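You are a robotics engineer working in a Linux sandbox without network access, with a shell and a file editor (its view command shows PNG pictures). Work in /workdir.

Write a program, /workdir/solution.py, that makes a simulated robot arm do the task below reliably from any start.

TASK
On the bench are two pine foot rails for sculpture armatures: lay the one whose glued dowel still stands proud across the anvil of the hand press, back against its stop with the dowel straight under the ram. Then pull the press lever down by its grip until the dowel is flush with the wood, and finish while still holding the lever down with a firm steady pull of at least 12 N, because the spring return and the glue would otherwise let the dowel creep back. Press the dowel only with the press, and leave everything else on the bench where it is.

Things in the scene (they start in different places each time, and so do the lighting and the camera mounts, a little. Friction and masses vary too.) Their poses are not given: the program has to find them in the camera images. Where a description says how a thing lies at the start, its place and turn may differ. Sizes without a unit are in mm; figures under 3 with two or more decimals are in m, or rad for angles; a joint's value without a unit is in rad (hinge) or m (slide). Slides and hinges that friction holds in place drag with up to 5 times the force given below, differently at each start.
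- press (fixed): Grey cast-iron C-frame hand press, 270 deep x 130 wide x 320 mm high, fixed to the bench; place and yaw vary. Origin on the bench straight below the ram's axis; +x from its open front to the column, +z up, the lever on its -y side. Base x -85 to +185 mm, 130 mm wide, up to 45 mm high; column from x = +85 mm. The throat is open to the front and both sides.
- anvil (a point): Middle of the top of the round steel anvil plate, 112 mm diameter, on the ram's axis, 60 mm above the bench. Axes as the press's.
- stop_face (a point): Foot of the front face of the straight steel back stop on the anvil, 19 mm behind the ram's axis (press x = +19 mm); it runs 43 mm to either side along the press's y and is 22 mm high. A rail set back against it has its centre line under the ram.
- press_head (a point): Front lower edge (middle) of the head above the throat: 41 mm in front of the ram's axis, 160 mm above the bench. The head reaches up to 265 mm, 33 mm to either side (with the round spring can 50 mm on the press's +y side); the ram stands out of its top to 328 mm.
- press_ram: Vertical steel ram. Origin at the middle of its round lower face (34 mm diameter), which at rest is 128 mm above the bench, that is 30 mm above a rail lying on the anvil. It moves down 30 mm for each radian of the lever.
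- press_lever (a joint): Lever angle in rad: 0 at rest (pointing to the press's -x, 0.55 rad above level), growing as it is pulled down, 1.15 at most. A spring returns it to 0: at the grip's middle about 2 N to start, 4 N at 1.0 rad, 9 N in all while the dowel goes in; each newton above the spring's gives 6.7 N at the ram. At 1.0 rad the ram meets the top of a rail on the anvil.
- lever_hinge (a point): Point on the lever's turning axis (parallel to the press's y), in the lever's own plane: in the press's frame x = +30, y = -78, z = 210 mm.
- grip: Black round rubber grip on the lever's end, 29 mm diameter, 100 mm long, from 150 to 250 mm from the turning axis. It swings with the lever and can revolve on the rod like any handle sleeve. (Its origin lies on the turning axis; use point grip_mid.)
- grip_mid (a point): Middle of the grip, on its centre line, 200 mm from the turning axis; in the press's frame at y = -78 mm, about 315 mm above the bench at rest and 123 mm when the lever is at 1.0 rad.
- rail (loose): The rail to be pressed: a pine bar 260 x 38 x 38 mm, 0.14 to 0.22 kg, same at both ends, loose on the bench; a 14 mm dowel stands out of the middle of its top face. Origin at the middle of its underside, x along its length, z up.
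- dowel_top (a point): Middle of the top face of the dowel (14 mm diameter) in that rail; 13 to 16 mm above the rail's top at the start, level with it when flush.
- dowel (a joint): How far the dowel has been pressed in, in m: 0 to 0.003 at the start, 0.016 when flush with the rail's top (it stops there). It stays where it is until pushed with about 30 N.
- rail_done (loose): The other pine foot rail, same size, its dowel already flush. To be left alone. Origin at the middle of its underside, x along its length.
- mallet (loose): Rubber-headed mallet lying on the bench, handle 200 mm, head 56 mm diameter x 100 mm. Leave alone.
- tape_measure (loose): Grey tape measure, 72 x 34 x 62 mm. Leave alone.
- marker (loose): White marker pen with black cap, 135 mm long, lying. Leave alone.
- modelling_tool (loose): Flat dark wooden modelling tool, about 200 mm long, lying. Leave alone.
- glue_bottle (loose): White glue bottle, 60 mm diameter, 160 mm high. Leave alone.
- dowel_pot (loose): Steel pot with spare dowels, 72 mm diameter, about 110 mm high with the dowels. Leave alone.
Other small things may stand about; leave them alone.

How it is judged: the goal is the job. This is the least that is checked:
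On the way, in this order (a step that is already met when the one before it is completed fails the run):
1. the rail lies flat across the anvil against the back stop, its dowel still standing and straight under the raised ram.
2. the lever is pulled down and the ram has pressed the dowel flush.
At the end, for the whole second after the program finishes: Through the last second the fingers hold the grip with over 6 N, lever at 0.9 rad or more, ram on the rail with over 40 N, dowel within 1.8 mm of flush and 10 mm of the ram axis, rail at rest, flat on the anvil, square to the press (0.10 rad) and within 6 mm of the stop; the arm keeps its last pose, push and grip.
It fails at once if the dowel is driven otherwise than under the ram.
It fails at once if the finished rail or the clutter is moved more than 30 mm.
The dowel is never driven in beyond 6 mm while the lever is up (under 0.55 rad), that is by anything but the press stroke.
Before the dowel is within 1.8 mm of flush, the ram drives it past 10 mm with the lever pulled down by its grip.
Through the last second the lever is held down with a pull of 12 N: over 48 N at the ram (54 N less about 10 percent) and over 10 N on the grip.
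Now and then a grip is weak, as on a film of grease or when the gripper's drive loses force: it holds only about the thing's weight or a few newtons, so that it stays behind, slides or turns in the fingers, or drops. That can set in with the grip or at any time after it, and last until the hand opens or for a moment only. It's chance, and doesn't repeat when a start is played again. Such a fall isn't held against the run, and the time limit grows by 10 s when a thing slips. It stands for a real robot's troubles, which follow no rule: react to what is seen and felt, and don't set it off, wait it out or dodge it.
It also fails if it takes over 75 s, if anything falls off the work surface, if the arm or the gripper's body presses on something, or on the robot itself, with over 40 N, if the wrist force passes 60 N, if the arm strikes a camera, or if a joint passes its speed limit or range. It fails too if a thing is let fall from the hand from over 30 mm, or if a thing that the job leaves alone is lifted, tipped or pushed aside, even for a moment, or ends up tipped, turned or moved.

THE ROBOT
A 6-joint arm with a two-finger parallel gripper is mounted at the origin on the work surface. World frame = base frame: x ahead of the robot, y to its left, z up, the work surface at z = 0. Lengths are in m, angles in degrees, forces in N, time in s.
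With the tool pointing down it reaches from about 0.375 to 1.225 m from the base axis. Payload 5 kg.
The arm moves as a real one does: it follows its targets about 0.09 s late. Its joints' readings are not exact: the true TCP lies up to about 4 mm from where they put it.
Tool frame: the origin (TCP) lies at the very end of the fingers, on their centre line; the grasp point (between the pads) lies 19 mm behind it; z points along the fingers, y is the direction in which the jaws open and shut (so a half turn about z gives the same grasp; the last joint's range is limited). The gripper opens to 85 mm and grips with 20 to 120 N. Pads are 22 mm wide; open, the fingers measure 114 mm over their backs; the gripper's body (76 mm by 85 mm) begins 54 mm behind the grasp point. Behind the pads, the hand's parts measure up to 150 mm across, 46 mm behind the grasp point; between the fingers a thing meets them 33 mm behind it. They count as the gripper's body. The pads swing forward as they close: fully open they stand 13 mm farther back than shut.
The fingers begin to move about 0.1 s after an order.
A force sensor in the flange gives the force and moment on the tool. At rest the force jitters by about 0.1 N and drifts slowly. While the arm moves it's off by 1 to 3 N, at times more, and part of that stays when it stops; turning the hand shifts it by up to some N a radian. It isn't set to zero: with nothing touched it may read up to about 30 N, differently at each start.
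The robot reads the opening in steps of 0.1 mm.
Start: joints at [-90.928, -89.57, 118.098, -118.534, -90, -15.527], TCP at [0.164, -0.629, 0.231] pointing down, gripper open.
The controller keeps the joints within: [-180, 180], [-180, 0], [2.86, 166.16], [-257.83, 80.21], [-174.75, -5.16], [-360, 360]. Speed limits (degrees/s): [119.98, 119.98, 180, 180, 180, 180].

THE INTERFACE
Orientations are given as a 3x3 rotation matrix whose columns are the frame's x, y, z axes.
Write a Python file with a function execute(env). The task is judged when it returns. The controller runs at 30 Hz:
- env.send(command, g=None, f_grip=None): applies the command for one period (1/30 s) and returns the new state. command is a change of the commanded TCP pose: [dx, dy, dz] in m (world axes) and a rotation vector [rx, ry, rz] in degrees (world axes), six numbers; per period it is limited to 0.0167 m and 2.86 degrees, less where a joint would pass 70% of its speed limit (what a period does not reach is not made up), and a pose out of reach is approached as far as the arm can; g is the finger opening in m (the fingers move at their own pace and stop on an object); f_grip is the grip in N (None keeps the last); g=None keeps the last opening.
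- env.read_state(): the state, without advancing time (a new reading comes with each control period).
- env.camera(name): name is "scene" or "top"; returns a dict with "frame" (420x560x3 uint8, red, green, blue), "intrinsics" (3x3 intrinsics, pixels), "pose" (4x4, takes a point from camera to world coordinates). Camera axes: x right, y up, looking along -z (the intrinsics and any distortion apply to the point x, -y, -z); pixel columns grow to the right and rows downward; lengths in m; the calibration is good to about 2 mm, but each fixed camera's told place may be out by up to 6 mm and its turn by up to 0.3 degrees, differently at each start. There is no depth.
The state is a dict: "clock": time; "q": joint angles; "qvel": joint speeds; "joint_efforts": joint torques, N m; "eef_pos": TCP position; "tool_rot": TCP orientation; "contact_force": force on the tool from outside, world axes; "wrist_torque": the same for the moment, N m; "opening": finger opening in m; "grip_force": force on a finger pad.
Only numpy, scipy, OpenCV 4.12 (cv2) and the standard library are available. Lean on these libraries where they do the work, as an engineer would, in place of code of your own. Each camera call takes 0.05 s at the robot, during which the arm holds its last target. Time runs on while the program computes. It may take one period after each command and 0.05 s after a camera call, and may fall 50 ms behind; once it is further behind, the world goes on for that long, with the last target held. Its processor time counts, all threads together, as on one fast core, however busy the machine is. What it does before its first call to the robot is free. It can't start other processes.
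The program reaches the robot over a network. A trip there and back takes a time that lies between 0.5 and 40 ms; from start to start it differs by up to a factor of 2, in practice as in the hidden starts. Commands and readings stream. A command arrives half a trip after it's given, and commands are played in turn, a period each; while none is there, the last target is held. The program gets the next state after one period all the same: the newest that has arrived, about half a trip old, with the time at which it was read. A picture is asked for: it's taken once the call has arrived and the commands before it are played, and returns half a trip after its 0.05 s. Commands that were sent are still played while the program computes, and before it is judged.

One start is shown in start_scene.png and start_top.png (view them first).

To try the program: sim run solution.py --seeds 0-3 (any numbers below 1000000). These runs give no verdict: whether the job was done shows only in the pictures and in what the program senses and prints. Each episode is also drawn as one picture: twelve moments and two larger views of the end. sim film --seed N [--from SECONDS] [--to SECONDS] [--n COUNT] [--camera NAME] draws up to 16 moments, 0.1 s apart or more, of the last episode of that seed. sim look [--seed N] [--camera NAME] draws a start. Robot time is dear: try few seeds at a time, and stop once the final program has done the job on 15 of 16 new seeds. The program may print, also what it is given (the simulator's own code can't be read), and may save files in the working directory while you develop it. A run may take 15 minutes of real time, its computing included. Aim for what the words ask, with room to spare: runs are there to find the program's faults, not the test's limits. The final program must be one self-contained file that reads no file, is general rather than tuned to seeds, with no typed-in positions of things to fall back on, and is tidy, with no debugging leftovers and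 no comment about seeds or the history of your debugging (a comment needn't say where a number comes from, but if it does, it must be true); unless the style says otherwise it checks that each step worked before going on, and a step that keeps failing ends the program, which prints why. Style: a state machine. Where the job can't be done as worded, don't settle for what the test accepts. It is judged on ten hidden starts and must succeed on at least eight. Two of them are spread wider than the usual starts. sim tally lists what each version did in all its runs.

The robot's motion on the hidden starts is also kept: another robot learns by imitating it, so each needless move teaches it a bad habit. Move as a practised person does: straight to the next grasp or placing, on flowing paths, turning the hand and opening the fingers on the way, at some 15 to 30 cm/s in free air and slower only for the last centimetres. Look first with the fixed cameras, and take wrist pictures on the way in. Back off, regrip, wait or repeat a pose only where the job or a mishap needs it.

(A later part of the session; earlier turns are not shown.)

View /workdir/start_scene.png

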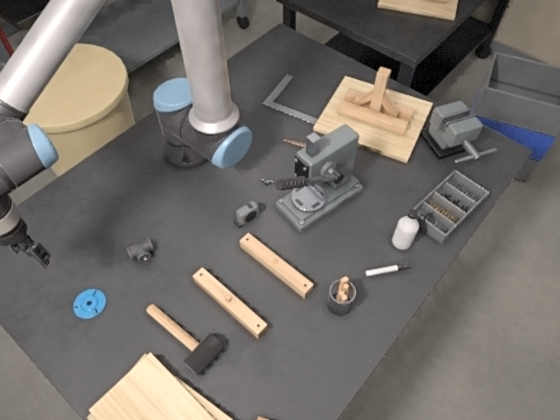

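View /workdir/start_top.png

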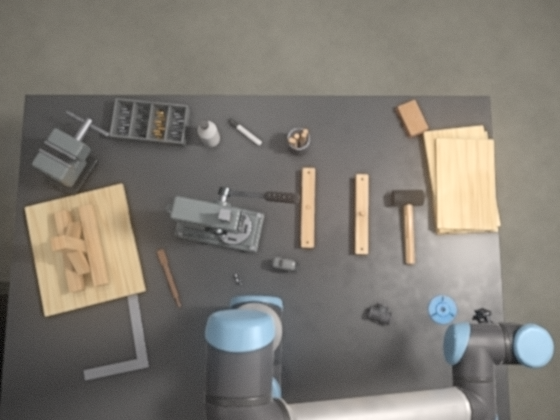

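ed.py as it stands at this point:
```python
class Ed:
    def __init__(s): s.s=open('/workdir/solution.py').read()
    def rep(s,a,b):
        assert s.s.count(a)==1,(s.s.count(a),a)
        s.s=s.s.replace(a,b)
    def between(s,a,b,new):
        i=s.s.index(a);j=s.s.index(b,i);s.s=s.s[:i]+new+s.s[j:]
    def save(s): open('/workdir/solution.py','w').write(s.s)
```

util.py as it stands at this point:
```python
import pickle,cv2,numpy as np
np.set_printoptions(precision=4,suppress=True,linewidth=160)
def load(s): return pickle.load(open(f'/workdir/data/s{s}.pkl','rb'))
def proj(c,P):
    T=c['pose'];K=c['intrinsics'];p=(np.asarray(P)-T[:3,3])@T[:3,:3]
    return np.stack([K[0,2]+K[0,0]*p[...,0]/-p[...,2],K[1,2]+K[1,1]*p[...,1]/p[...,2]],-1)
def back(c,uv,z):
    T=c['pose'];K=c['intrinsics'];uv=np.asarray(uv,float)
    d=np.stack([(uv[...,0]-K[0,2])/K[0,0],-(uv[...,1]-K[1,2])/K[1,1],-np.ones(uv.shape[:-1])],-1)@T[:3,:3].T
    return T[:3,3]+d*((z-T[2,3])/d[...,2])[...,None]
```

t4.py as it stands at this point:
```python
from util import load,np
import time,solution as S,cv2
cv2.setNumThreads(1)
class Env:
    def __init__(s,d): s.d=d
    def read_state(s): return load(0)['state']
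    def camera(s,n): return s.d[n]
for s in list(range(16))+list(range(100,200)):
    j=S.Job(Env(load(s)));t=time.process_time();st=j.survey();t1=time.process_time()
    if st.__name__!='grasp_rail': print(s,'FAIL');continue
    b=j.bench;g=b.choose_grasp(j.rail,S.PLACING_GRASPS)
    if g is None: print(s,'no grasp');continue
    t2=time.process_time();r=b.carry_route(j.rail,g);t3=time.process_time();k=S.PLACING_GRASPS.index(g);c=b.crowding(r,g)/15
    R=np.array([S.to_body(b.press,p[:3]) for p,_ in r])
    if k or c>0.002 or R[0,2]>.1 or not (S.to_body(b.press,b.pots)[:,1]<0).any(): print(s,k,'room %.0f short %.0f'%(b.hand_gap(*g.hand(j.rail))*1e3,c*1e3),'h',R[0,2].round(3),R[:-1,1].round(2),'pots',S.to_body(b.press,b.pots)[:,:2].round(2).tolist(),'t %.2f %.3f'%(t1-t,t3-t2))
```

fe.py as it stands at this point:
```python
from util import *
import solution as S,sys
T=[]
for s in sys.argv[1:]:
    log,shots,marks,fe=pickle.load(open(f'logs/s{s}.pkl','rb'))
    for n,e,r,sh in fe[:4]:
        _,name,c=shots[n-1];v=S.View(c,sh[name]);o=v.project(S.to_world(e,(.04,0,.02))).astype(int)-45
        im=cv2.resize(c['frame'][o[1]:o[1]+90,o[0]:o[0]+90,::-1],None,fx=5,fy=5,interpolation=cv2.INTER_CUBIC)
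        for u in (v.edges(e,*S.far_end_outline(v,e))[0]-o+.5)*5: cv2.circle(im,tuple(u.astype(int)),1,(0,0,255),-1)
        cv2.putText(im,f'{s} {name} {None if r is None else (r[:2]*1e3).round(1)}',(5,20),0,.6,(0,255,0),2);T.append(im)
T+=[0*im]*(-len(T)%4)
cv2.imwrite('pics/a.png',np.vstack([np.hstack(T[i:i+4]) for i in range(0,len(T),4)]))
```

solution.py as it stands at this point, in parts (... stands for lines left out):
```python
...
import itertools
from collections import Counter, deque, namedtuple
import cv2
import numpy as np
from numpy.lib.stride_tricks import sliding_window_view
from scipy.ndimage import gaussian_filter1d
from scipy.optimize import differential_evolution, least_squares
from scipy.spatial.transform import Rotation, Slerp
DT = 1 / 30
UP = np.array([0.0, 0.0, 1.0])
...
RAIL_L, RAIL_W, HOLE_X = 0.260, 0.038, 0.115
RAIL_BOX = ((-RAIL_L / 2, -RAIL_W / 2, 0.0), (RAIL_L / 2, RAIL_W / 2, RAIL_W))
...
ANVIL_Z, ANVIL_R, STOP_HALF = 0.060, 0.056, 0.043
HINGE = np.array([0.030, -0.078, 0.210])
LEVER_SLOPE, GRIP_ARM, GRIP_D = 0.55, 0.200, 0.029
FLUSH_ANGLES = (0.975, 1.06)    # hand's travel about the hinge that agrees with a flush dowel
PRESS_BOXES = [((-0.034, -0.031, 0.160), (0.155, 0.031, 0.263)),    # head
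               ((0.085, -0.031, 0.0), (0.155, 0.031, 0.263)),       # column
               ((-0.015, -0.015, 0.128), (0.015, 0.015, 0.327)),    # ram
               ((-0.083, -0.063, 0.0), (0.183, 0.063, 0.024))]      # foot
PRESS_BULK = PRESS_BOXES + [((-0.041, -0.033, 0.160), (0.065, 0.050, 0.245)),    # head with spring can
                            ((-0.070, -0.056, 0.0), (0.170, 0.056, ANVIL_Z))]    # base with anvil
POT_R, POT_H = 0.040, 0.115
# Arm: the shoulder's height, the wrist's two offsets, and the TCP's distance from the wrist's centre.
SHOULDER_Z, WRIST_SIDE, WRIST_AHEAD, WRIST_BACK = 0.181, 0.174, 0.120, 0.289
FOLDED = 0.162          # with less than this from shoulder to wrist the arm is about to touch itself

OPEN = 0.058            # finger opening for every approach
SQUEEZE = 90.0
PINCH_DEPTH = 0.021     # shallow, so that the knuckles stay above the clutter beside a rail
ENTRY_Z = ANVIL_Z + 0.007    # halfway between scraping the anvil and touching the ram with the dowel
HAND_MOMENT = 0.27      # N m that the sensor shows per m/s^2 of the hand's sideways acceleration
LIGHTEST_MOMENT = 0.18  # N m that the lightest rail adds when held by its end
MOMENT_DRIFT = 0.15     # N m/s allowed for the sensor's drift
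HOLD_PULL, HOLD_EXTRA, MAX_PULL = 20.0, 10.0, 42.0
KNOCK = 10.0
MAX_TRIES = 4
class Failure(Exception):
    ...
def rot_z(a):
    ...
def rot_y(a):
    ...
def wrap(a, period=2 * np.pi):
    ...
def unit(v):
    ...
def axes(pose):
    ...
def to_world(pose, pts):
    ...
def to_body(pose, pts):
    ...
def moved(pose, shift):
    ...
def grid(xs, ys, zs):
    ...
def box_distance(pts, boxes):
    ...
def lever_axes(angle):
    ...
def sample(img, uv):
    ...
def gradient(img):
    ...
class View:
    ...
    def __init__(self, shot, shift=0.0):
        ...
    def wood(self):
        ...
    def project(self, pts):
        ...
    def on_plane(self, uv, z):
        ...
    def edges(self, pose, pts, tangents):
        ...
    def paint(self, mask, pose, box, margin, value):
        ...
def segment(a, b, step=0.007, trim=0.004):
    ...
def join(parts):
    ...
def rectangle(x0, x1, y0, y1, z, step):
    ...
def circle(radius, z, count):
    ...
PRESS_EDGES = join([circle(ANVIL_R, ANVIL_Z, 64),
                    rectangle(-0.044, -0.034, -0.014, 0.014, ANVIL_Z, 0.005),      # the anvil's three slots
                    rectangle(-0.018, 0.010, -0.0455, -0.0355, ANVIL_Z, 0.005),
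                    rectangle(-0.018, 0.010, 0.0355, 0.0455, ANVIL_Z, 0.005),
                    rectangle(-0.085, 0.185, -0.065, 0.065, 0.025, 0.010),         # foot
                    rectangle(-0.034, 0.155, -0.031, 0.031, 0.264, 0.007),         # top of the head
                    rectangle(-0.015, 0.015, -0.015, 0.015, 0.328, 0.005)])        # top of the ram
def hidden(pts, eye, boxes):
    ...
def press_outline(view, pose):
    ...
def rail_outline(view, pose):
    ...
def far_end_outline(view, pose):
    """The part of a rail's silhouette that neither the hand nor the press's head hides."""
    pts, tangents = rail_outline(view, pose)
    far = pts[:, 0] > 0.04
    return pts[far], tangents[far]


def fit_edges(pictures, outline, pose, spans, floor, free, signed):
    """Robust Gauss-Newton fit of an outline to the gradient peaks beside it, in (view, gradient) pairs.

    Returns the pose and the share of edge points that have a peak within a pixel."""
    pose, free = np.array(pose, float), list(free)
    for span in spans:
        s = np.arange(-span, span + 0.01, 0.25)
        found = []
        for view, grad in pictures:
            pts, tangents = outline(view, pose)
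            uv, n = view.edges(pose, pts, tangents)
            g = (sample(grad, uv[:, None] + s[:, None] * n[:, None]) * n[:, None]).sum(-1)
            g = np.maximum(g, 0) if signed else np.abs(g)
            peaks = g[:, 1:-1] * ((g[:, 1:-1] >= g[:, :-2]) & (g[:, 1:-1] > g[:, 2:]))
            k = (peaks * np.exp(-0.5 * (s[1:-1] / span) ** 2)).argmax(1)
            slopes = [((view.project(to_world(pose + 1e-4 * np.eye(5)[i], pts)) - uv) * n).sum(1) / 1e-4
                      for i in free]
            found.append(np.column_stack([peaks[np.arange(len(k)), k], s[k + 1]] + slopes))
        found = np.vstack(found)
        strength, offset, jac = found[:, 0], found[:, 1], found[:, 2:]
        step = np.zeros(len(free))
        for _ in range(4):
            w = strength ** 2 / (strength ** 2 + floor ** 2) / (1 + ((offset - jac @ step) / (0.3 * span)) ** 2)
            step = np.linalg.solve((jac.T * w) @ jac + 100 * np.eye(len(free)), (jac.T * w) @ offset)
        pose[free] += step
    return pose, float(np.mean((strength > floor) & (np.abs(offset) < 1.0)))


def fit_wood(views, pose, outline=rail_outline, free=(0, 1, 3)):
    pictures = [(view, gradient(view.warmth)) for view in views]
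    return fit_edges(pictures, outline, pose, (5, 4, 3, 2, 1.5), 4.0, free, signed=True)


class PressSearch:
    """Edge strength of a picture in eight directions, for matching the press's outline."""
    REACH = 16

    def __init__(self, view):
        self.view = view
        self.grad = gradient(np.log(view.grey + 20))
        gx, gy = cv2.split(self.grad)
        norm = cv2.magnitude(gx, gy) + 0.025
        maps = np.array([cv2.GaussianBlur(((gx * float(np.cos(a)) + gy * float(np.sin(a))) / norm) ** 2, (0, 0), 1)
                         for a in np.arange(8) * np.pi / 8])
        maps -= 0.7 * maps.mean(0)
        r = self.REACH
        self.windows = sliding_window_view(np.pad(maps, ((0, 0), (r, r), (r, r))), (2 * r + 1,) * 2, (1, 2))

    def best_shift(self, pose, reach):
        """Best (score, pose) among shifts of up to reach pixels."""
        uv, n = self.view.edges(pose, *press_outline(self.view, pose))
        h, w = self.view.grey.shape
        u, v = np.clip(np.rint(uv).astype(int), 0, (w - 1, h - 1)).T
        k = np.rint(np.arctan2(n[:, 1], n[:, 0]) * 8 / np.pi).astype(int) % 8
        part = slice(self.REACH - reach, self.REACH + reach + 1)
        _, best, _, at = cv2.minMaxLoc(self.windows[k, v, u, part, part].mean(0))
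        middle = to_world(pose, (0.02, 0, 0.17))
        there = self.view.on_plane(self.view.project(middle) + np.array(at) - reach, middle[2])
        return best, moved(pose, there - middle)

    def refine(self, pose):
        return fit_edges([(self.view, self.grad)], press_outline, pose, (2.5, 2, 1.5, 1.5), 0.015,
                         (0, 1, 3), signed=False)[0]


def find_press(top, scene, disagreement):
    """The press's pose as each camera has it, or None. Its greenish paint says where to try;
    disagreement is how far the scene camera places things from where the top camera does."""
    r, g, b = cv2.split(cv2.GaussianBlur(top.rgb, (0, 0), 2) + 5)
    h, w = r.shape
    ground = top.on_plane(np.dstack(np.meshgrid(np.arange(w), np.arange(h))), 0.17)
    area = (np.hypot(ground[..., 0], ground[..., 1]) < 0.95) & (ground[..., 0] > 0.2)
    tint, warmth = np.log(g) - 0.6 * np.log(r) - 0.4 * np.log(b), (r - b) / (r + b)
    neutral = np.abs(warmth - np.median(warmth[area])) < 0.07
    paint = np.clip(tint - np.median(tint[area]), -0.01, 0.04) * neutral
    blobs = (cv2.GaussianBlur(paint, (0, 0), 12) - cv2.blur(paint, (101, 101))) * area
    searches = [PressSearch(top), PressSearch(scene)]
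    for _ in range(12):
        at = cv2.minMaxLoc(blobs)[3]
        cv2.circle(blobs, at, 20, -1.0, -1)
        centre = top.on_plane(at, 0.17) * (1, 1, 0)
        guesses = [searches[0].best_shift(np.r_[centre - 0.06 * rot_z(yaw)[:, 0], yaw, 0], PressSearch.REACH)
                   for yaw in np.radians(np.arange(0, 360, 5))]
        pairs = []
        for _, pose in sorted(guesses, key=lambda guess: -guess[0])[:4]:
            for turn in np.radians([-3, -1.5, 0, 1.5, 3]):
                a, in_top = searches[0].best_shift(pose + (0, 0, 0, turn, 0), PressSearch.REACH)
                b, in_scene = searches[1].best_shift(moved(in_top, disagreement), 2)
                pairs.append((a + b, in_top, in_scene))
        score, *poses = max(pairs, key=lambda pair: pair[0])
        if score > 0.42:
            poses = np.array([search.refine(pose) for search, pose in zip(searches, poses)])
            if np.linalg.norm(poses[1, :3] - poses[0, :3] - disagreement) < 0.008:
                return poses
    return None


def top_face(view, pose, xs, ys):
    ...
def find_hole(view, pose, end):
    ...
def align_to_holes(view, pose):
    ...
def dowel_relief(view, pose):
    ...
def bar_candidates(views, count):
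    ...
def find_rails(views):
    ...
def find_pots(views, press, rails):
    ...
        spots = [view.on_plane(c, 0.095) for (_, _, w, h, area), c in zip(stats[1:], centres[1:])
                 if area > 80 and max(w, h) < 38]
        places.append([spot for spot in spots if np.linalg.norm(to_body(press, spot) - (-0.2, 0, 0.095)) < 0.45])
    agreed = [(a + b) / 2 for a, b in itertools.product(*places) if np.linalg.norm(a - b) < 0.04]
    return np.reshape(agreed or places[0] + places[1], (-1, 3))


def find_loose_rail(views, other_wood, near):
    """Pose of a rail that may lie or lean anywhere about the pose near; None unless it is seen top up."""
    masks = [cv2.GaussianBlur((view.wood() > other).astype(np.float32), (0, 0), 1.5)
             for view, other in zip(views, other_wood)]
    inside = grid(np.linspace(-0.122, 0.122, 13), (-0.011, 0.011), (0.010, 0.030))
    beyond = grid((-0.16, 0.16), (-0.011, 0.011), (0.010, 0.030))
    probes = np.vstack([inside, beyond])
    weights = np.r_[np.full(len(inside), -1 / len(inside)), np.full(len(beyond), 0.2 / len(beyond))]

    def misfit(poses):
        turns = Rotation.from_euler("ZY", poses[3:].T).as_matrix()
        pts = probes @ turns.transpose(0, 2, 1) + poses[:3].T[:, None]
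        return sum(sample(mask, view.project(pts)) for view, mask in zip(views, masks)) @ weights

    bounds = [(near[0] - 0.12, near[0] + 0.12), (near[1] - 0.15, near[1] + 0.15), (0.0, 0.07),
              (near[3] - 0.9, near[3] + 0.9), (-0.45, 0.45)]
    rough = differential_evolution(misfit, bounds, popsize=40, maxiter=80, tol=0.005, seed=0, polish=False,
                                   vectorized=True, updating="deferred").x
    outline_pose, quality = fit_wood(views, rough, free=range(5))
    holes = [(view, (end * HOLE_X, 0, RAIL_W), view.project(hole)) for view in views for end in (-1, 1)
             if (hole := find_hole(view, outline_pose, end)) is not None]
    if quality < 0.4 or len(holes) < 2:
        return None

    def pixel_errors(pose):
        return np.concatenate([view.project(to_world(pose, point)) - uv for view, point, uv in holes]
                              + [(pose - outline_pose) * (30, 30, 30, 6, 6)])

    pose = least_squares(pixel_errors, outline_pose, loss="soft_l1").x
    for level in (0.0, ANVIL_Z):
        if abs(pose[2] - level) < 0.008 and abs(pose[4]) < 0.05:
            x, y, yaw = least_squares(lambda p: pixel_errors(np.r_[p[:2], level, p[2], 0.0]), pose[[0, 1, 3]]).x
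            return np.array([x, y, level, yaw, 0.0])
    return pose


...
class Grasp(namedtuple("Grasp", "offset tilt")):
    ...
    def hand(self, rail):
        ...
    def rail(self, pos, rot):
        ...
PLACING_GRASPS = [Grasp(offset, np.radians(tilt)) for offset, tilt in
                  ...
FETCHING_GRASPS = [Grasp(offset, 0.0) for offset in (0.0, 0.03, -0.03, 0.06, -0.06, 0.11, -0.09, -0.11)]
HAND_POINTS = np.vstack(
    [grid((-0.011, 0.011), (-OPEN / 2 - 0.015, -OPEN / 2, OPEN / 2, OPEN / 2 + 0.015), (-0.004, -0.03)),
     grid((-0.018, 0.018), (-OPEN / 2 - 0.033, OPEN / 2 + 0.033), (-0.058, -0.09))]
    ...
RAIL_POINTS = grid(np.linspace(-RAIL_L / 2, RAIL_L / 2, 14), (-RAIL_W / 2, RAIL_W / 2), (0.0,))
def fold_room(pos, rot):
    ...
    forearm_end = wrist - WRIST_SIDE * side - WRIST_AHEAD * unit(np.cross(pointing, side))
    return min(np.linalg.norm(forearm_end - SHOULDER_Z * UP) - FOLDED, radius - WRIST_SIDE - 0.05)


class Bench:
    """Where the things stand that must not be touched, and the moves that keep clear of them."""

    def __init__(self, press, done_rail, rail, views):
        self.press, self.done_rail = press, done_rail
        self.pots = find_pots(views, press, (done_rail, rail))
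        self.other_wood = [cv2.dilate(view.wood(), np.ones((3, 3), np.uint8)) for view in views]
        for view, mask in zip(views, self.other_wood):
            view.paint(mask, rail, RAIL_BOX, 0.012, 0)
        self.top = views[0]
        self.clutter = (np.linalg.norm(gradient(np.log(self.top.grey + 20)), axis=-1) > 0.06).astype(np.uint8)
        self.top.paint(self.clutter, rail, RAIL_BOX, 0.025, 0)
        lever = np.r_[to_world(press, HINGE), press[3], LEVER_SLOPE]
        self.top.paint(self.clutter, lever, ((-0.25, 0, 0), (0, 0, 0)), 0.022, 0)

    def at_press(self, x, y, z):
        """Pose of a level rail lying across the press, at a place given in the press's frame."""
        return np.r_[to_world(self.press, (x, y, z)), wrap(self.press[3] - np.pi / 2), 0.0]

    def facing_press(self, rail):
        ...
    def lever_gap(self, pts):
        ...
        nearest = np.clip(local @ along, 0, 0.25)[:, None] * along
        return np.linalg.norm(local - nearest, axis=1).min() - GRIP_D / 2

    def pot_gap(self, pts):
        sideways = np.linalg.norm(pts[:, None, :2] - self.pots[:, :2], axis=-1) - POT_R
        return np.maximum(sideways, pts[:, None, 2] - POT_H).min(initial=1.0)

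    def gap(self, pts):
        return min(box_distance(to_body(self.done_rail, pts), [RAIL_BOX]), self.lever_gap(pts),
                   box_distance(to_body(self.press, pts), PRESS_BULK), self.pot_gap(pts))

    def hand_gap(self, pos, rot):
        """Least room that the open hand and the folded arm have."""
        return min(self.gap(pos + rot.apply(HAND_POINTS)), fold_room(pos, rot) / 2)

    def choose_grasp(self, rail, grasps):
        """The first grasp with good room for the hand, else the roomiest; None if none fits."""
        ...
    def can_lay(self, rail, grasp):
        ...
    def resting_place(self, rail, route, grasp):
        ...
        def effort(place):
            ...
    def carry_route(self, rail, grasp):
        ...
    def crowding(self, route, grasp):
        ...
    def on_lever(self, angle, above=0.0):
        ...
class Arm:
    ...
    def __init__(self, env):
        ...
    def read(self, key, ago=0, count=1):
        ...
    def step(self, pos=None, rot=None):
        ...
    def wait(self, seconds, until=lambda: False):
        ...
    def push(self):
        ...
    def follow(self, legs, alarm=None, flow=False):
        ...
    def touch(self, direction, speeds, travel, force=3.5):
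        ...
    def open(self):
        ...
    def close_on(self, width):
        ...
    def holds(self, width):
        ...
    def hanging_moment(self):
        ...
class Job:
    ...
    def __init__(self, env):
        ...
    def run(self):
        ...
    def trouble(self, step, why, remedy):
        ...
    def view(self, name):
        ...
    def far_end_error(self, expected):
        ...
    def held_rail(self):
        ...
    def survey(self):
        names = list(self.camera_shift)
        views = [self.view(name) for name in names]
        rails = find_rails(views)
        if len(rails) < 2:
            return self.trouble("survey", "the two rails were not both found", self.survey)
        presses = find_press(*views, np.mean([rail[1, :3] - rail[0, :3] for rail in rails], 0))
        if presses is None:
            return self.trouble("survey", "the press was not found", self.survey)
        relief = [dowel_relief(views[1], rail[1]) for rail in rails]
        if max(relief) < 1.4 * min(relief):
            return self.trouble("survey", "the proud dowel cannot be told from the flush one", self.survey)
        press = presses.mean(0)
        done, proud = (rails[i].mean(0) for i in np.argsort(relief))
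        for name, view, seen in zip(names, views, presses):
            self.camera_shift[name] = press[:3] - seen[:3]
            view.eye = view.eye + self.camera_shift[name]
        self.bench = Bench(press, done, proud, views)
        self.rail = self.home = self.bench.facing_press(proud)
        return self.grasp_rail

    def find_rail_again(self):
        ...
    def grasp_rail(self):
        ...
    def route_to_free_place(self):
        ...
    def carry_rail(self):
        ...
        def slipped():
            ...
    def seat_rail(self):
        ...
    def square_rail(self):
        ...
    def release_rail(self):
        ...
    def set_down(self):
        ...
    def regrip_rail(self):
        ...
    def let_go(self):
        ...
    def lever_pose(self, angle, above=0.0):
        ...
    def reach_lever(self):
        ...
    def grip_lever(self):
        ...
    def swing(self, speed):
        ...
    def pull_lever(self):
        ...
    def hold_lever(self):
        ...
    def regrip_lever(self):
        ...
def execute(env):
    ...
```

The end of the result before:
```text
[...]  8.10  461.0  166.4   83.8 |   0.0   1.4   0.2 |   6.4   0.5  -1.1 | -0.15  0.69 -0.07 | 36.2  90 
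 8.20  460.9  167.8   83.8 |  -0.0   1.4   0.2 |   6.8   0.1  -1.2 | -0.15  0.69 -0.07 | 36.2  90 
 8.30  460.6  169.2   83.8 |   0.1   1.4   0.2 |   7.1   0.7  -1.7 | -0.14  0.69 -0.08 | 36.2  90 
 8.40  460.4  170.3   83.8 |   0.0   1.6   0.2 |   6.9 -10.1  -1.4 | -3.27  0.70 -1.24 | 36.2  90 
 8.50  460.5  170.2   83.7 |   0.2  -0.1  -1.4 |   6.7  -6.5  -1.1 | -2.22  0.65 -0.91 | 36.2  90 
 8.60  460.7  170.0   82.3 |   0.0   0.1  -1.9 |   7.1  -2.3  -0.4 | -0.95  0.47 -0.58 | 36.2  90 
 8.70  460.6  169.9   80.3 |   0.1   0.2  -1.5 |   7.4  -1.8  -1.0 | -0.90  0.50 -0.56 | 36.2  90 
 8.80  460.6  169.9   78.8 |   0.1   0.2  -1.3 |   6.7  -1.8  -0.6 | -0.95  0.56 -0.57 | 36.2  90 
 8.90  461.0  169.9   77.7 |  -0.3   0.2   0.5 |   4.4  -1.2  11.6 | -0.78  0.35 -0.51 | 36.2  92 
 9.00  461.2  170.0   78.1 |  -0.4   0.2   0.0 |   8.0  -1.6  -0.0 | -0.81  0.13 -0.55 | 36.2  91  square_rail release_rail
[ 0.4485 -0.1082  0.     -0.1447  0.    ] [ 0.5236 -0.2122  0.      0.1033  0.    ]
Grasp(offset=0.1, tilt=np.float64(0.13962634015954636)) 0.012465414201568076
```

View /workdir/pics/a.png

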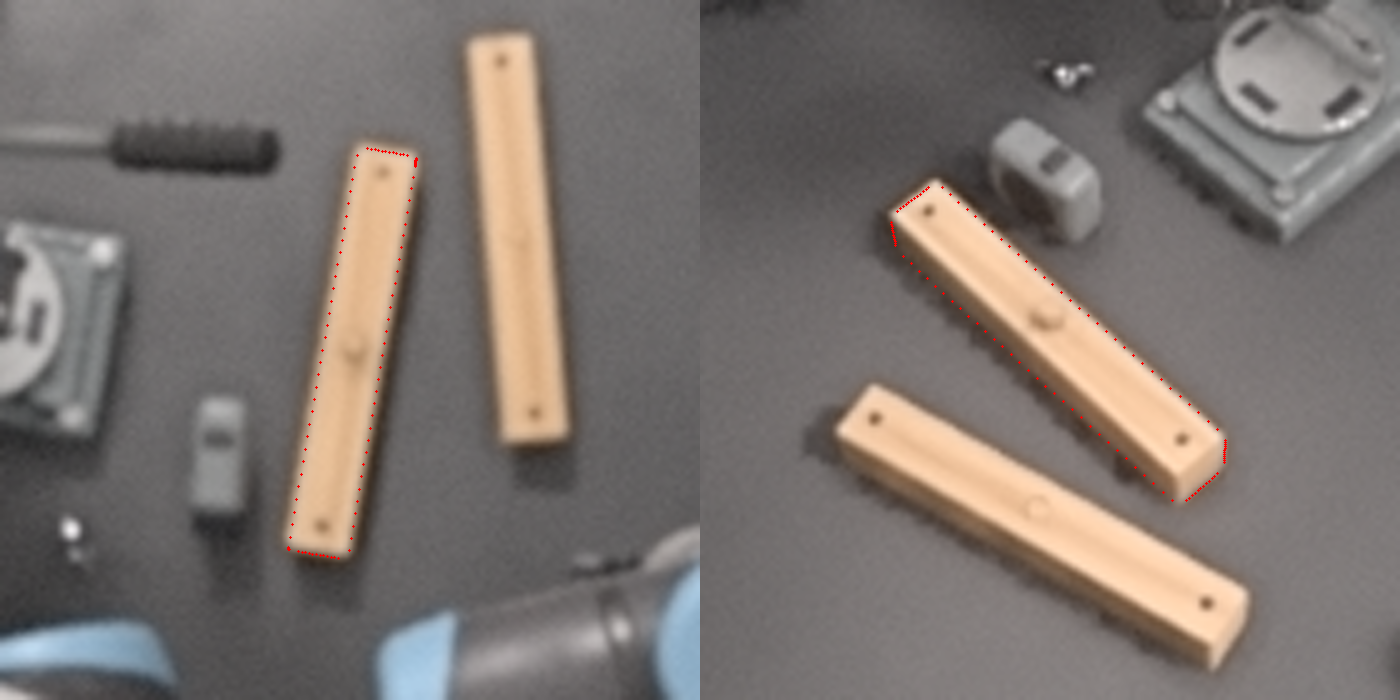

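```bash
cd /workdir; sim tally | tail -6; python3 - <<'E'
from ed import Ed
e=Ed()
e.s=e.s.replace("PressSearch","OutlineSearch")
e.rep("for matching the press's outline.","for matching a body's outline.")
e.rep('''    def __init__(self, view):
        self.view = view
''','''    def __init__(self, view):
        self.view = view
''')
e.between("    def best_shift","    def refine",'''    def best_shift(self, outline, pose, reach):
        """Best (score, pose) among shifts of up to reach pixels."""
        pts, tangents = outline(self.view, pose)
        uv, n = self.view.edges(pose, pts, tangents)
        h, w = self.view.grey.shape
        u, v = np.clip(np.rint(uv).astype(int), 0, (w - 1, h - 1)).T
        k = np.rint(np.arctan2(n[:, 1], n[:, 0]) * 8 / np.pi).astype(int) % 8
        part = slice(self.REACH - reach, self.REACH + reach + 1)
        _, best, _, at = cv2.minMaxLoc(self.windows[k, v, u, part, part].mean(0))
        middle = to_world(pose, pts.mean(0))
        there = self.view.on_plane(self.view.project(middle) + np.array(at) - reach, middle[2])
        return best, moved(pose, there - middle)

''')
e.rep('''    def refine(self, pose):
        return fit_edges([(self.view, self.grad)], press_outline,''','''    def refine(self, outline, pose):
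        return fit_edges([(self.view, self.grad)], outline,''')
e.rep("search.refine(pose)","search.refine(press_outline, pose)")
e.rep('''searches[0].best_shift(np.r_[centre - 0.06 * rot_z(yaw)[:, 0], yaw, 0], OutlineSearch.REACH)''','''searches[0].best_shift(press_outline, np.r_[centre - 0.06 * rot_z(yaw)[:, 0], yaw, 0], 16)''')
e.rep("best_shift(pose + (0, 0, 0, turn, 0), OutlineSearch.REACH)","best_shift(press_outline, pose + (0, 0, 0, turn, 0), 16)")
e.rep("best_shift(moved(in_top","best_shift(press_outline, moved(in_top")
e.rep("def find_press(top, scene, disagreement):","def find_press(searches, disagreement):")
e.rep("    r, g, b = cv2.split(cv2.GaussianBlur(top.rgb","    top = searches[0].view\n    r, g, b = cv2.split(cv2.GaussianBlur(top.rgb")
e.rep("    searches = [OutlineSearch(top), OutlineSearch(scene)]\n","")
e.rep("        presses = find_press(*views,","        searches = [OutlineSearch(view) for view in views]\n        presses = find_press(searches,")
e.rep("Bench(press, done, proud, views)","Bench(press, done, proud, searches)")
e.rep('''rail, views):
        self.press, self.done_rail = press, done_rail
''','''rail, searches):
        views = [search.view for search in searches]
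        self.press, self.done_rail = press, done_rail
''')
e.rep("(np.linalg.norm(gradient(np.log(self.top.grey + 20)), axis=-1) > 0.06)","(np.linalg.norm(searches[0].grad, axis=-1) > 0.06)")
e.rep('''((-0.25, 0, 0), (0, 0, 0)), 0.022, 0)
''','''((-0.25, 0, 0), (0, 0, 0)), 0.022, 0)
        unknown = (np.linalg.norm(searches[0].grad, axis=-1) > 0.04).astype(np.uint8)
        for pose, box in [(rail, RAIL_BOX), (done_rail, RAIL_BOX)] + [(press, box) for box in PRESS_BOXES]:
            self.top.paint(unknown, pose, box, 0.010, 0)
        self.tape = find_tape(searches, unknown, (rail[:3] + press[:3]) / 2)
''')
e.rep('''    def gap(self, pts):
        return min(box_distance(to_body(self.done_rail, pts), [RAIL_BOX]), self.lever_gap(pts),
                   box_distance(to_body(self.press, pts), PRESS_BULK), self.pot_gap(pts))
''','''    def gap(self, pts):
        bodies = ((self.done_rail, [RAIL_BOX]), (self.press, PRESS_BULK), (self.tape, [TAPE_BOX]))
        return min(self.lever_gap(pts), self.pot_gap(pts),
                   *(box_distance(to_body(pose, pts), boxes) for pose, boxes in bodies if pose is not None))
''')
e.rep("POT_R, POT_H = 0.040, 0.115\n","POT_R, POT_H = 0.040, 0.115\nTAPE_BOX = ((-0.036, -0.017, 0.0), (0.036, 0.017, 0.062))\n")
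e.rep('''def fit_edges(''','''def tape_outline(view, pose):
    """Silhouette of the tape measure, a box with its side faces' corners rounded."""
    (_, _, _), (length, width, height) = TAPE_BOX
    rim = circle(0.02, 0, 12)[0][:, [0, 2, 1]]
    corners = (grid((0.02 - length, length - 0.02), (-width, width), (0.02, height - 0.02))[:, None] + rim).reshape(-1, 3)
    hull = cv2.convexHull(view.project(to_world(pose, corners)).astype(np.float32), returnPoints=False)[:, 0]
    return join([segment(a, b, 0.004, 0.002) for a, b in zip(corners[hull], corners[np.roll(hull, -1)])])


def fit_edges(''')
e.rep('''def find_loose_rail''','''def find_tape(searches, unknown_edges, near):
    """The tape measure's pose, or None: it is tall enough to meet the knuckles beside a rail."""
    top = searches[0].view
    _, _, stats, centres = cv2.connectedComponentsWithStats(cv2.dilate(unknown_edges, np.ones((3, 3), np.uint8)))
    best = (0.5, None)
    for (*_, area), centre in zip(stats[1:], centres[1:]):
        spot = top.on_plane(centre, 0.04) * (1, 1, 0)
        if area < 100 or np.linalg.norm(spot - near) > 0.35:
            continue
        guesses = [searches[0].best_shift(tape_outline, np.r_[spot, yaw, 0], 12) for yaw in np.arange(12) * np.pi / 12]
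        for score, pose in sorted(guesses, key=lambda guess: -guess[0])[:2]:
            score += searches[1].best_shift(tape_outline, pose, 1)[0]
            best = max(best, (score, pose), key=lambda option: option[0])
    find_tape.score=best[0]
    return best[1] if best[1] is None else searches[0].refine(tape_outline, best[1])


def find_loose_rail''')
e.save()
E
cat > t7.py <<'E'
from util import *
import solution as S,sys,time
exec(open('t4.py').read().split('for s in')[0].split('cv2.setNumThreads(1)')[1])
cv2.setNumThreads(1);T=[];ts=[]
for s in list(range(16))+list(range(100,200)):
    j=S.Job(Env(load(s)));t=time.process_time();j.survey();ts.append(time.process_time()-t);b=j.bench
    if b.tape is None: im=cv2.resize(b.top.rgb[150:330,200:380,::-1].astype(np.uint8),(150,150))
    else:
        o=b.top.project(b.tape[:3]).astype(int)-25
        im=cv2.resize(np.clip(b.top.rgb[o[1]:o[1]+50,o[0]:o[0]+50,::-1]*1.4,0,255).astype(np.uint8),None,fx=3,fy=3,interpolation=cv2.INTER_CUBIC)
        for u in (b.top.edges(b.tape,*S.tape_outline(b.top,b.tape))[0][::2]-o+.5)*3: cv2.circle(im,tuple(u.astype(int)),0,(0,0,255),-1)
    cv2.putText(im,'%d %.2f'%(s,S.find_tape.score),(2,12),0,.45,(0,255,0));T.append(im)
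    if s==7:
        r=np.array([0.4485,-0.1082,0,-0.1447,0]);print(S.to_body(r,S.to_world(b.tape,S.grid((-.036,.036),(-.017,.017),(.062,)))))
T+=[0*im]*4;print(np.mean(ts),max(ts))
cv2.imwrite('pics/a.png',np.vstack([np.hstack(T[i:i+12]) for i in range(0,120,12)]))
E
python3 t7.py
```

View /workdir/pics/a.png

```text
version 8, dev.py: 4 runs, on seeds 1-4; peak wrist force 24 N, highest fall 0 mm, largest shift of a thing to be left alone 0 mm
version 9, dev.py: 1 runs, on seeds 6; peak wrist force 28 N, highest fall 0 mm, largest shift of a thing to be left alone 0 mm
version 10, dev.py: 1 runs, on seeds 7; peak wrist force 60 N, highest fall 50 mm, largest shift of a thing to be left alone 2 mm
version 11, dev.py: 1 runs, on seeds 8; peak wrist force 21 N, highest fall 0 mm, largest shift of a thing to be left alone 0 mm
version 12, dev.py: 1 runs, on seeds 9; peak wrist force 20 N, highest fall 0 mm, largest shift of a thing to be left alone 0 mm
The program as it stands hasn't run.
Traceback (most recent call last):
  File "/workdir/t7.py", line 14, in <module>
    r=np.array([0.4485,-0.1082,0,-0.1447,0]);print(S.to_body(r,S.to_world(b.tape,S.grid((-.036,.036),(-.017,.017),(.062,)))))
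                                                               ~~~~~~~~~~^^^^^^^^^^^^^^^^^^^^^^^^^^^^^^^^^^^^^^^^^^^^^^^^^^
  File "/workdir/solution.py", line 80, in to_world
    return np.asarray(pts, float) @ axes(pose).T + pose[:3]
                                    ~~~~^^^^^^
  File "/workdir/solution.py", line 76, in axes
    return rot_z(pose[3]) @ rot_y(pose[4])
                 ~~~~^^^
TypeError: 'NoneType' object is not subscriptable
```

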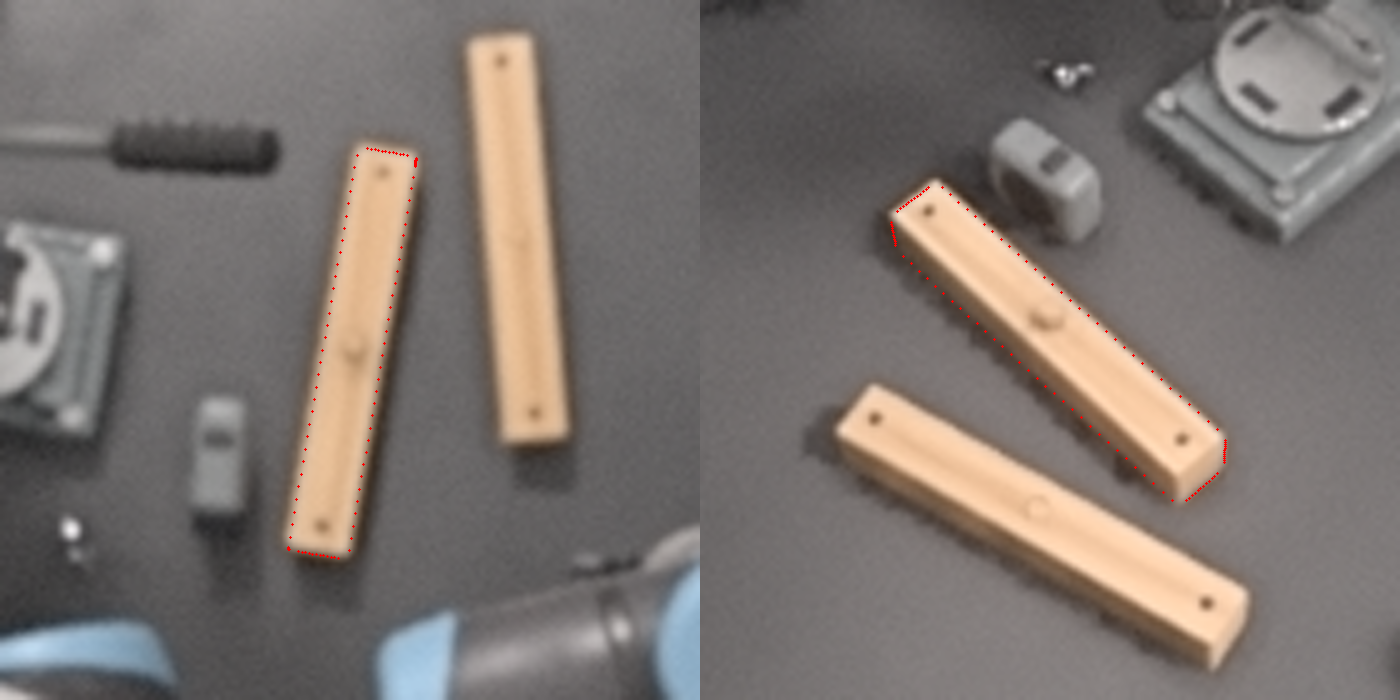

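```bash
cd /workdir; python3 - <<'E'
from ed import Ed
e=Ed()
e.between("    _, _, stats, centres = cv2.connectedComponentsWithStats(cv2.dilate(unknown","        guesses = [searches[0].best_shift(tape",'''    within = np.zeros_like(unknown_edges)
    top.paint(within, near, ((-0.22, -0.22, 0.0), (0.18, 0.25, 0.0)), 0.0, 1)
    density = cv2.GaussianBlur((unknown_edges & within).astype(np.float32), (0, 0), 6)
    best = (0.35, None)
    for _ in range(10):
        at = cv2.minMaxLoc(density)[3]
        cv2.circle(density, at, 16, 0.0, -1)
        spot = top.on_plane(at, 0.04) * (1, 1, 0)
''')
e.rep("find_tape(searches, unknown, (rail[:3] + press[:3]) / 2)","find_tape(searches, unknown, self.at_press(-0.14, 0.17, 0))")
e.rep("((-0.22, -0.22, 0.0), (0.18, 0.25, 0.0))","((-0.14, -0.28, 0.0), (0.12, 0.22, 0.0))")
e.save()
E
sed -i 's/if s==7:/if s==7 and b.tape is not None:/' t7.py; python3 t7.py
```

View /workdir/pics/a.png

```text
0.37598956807758616 0.5934926159999989
```

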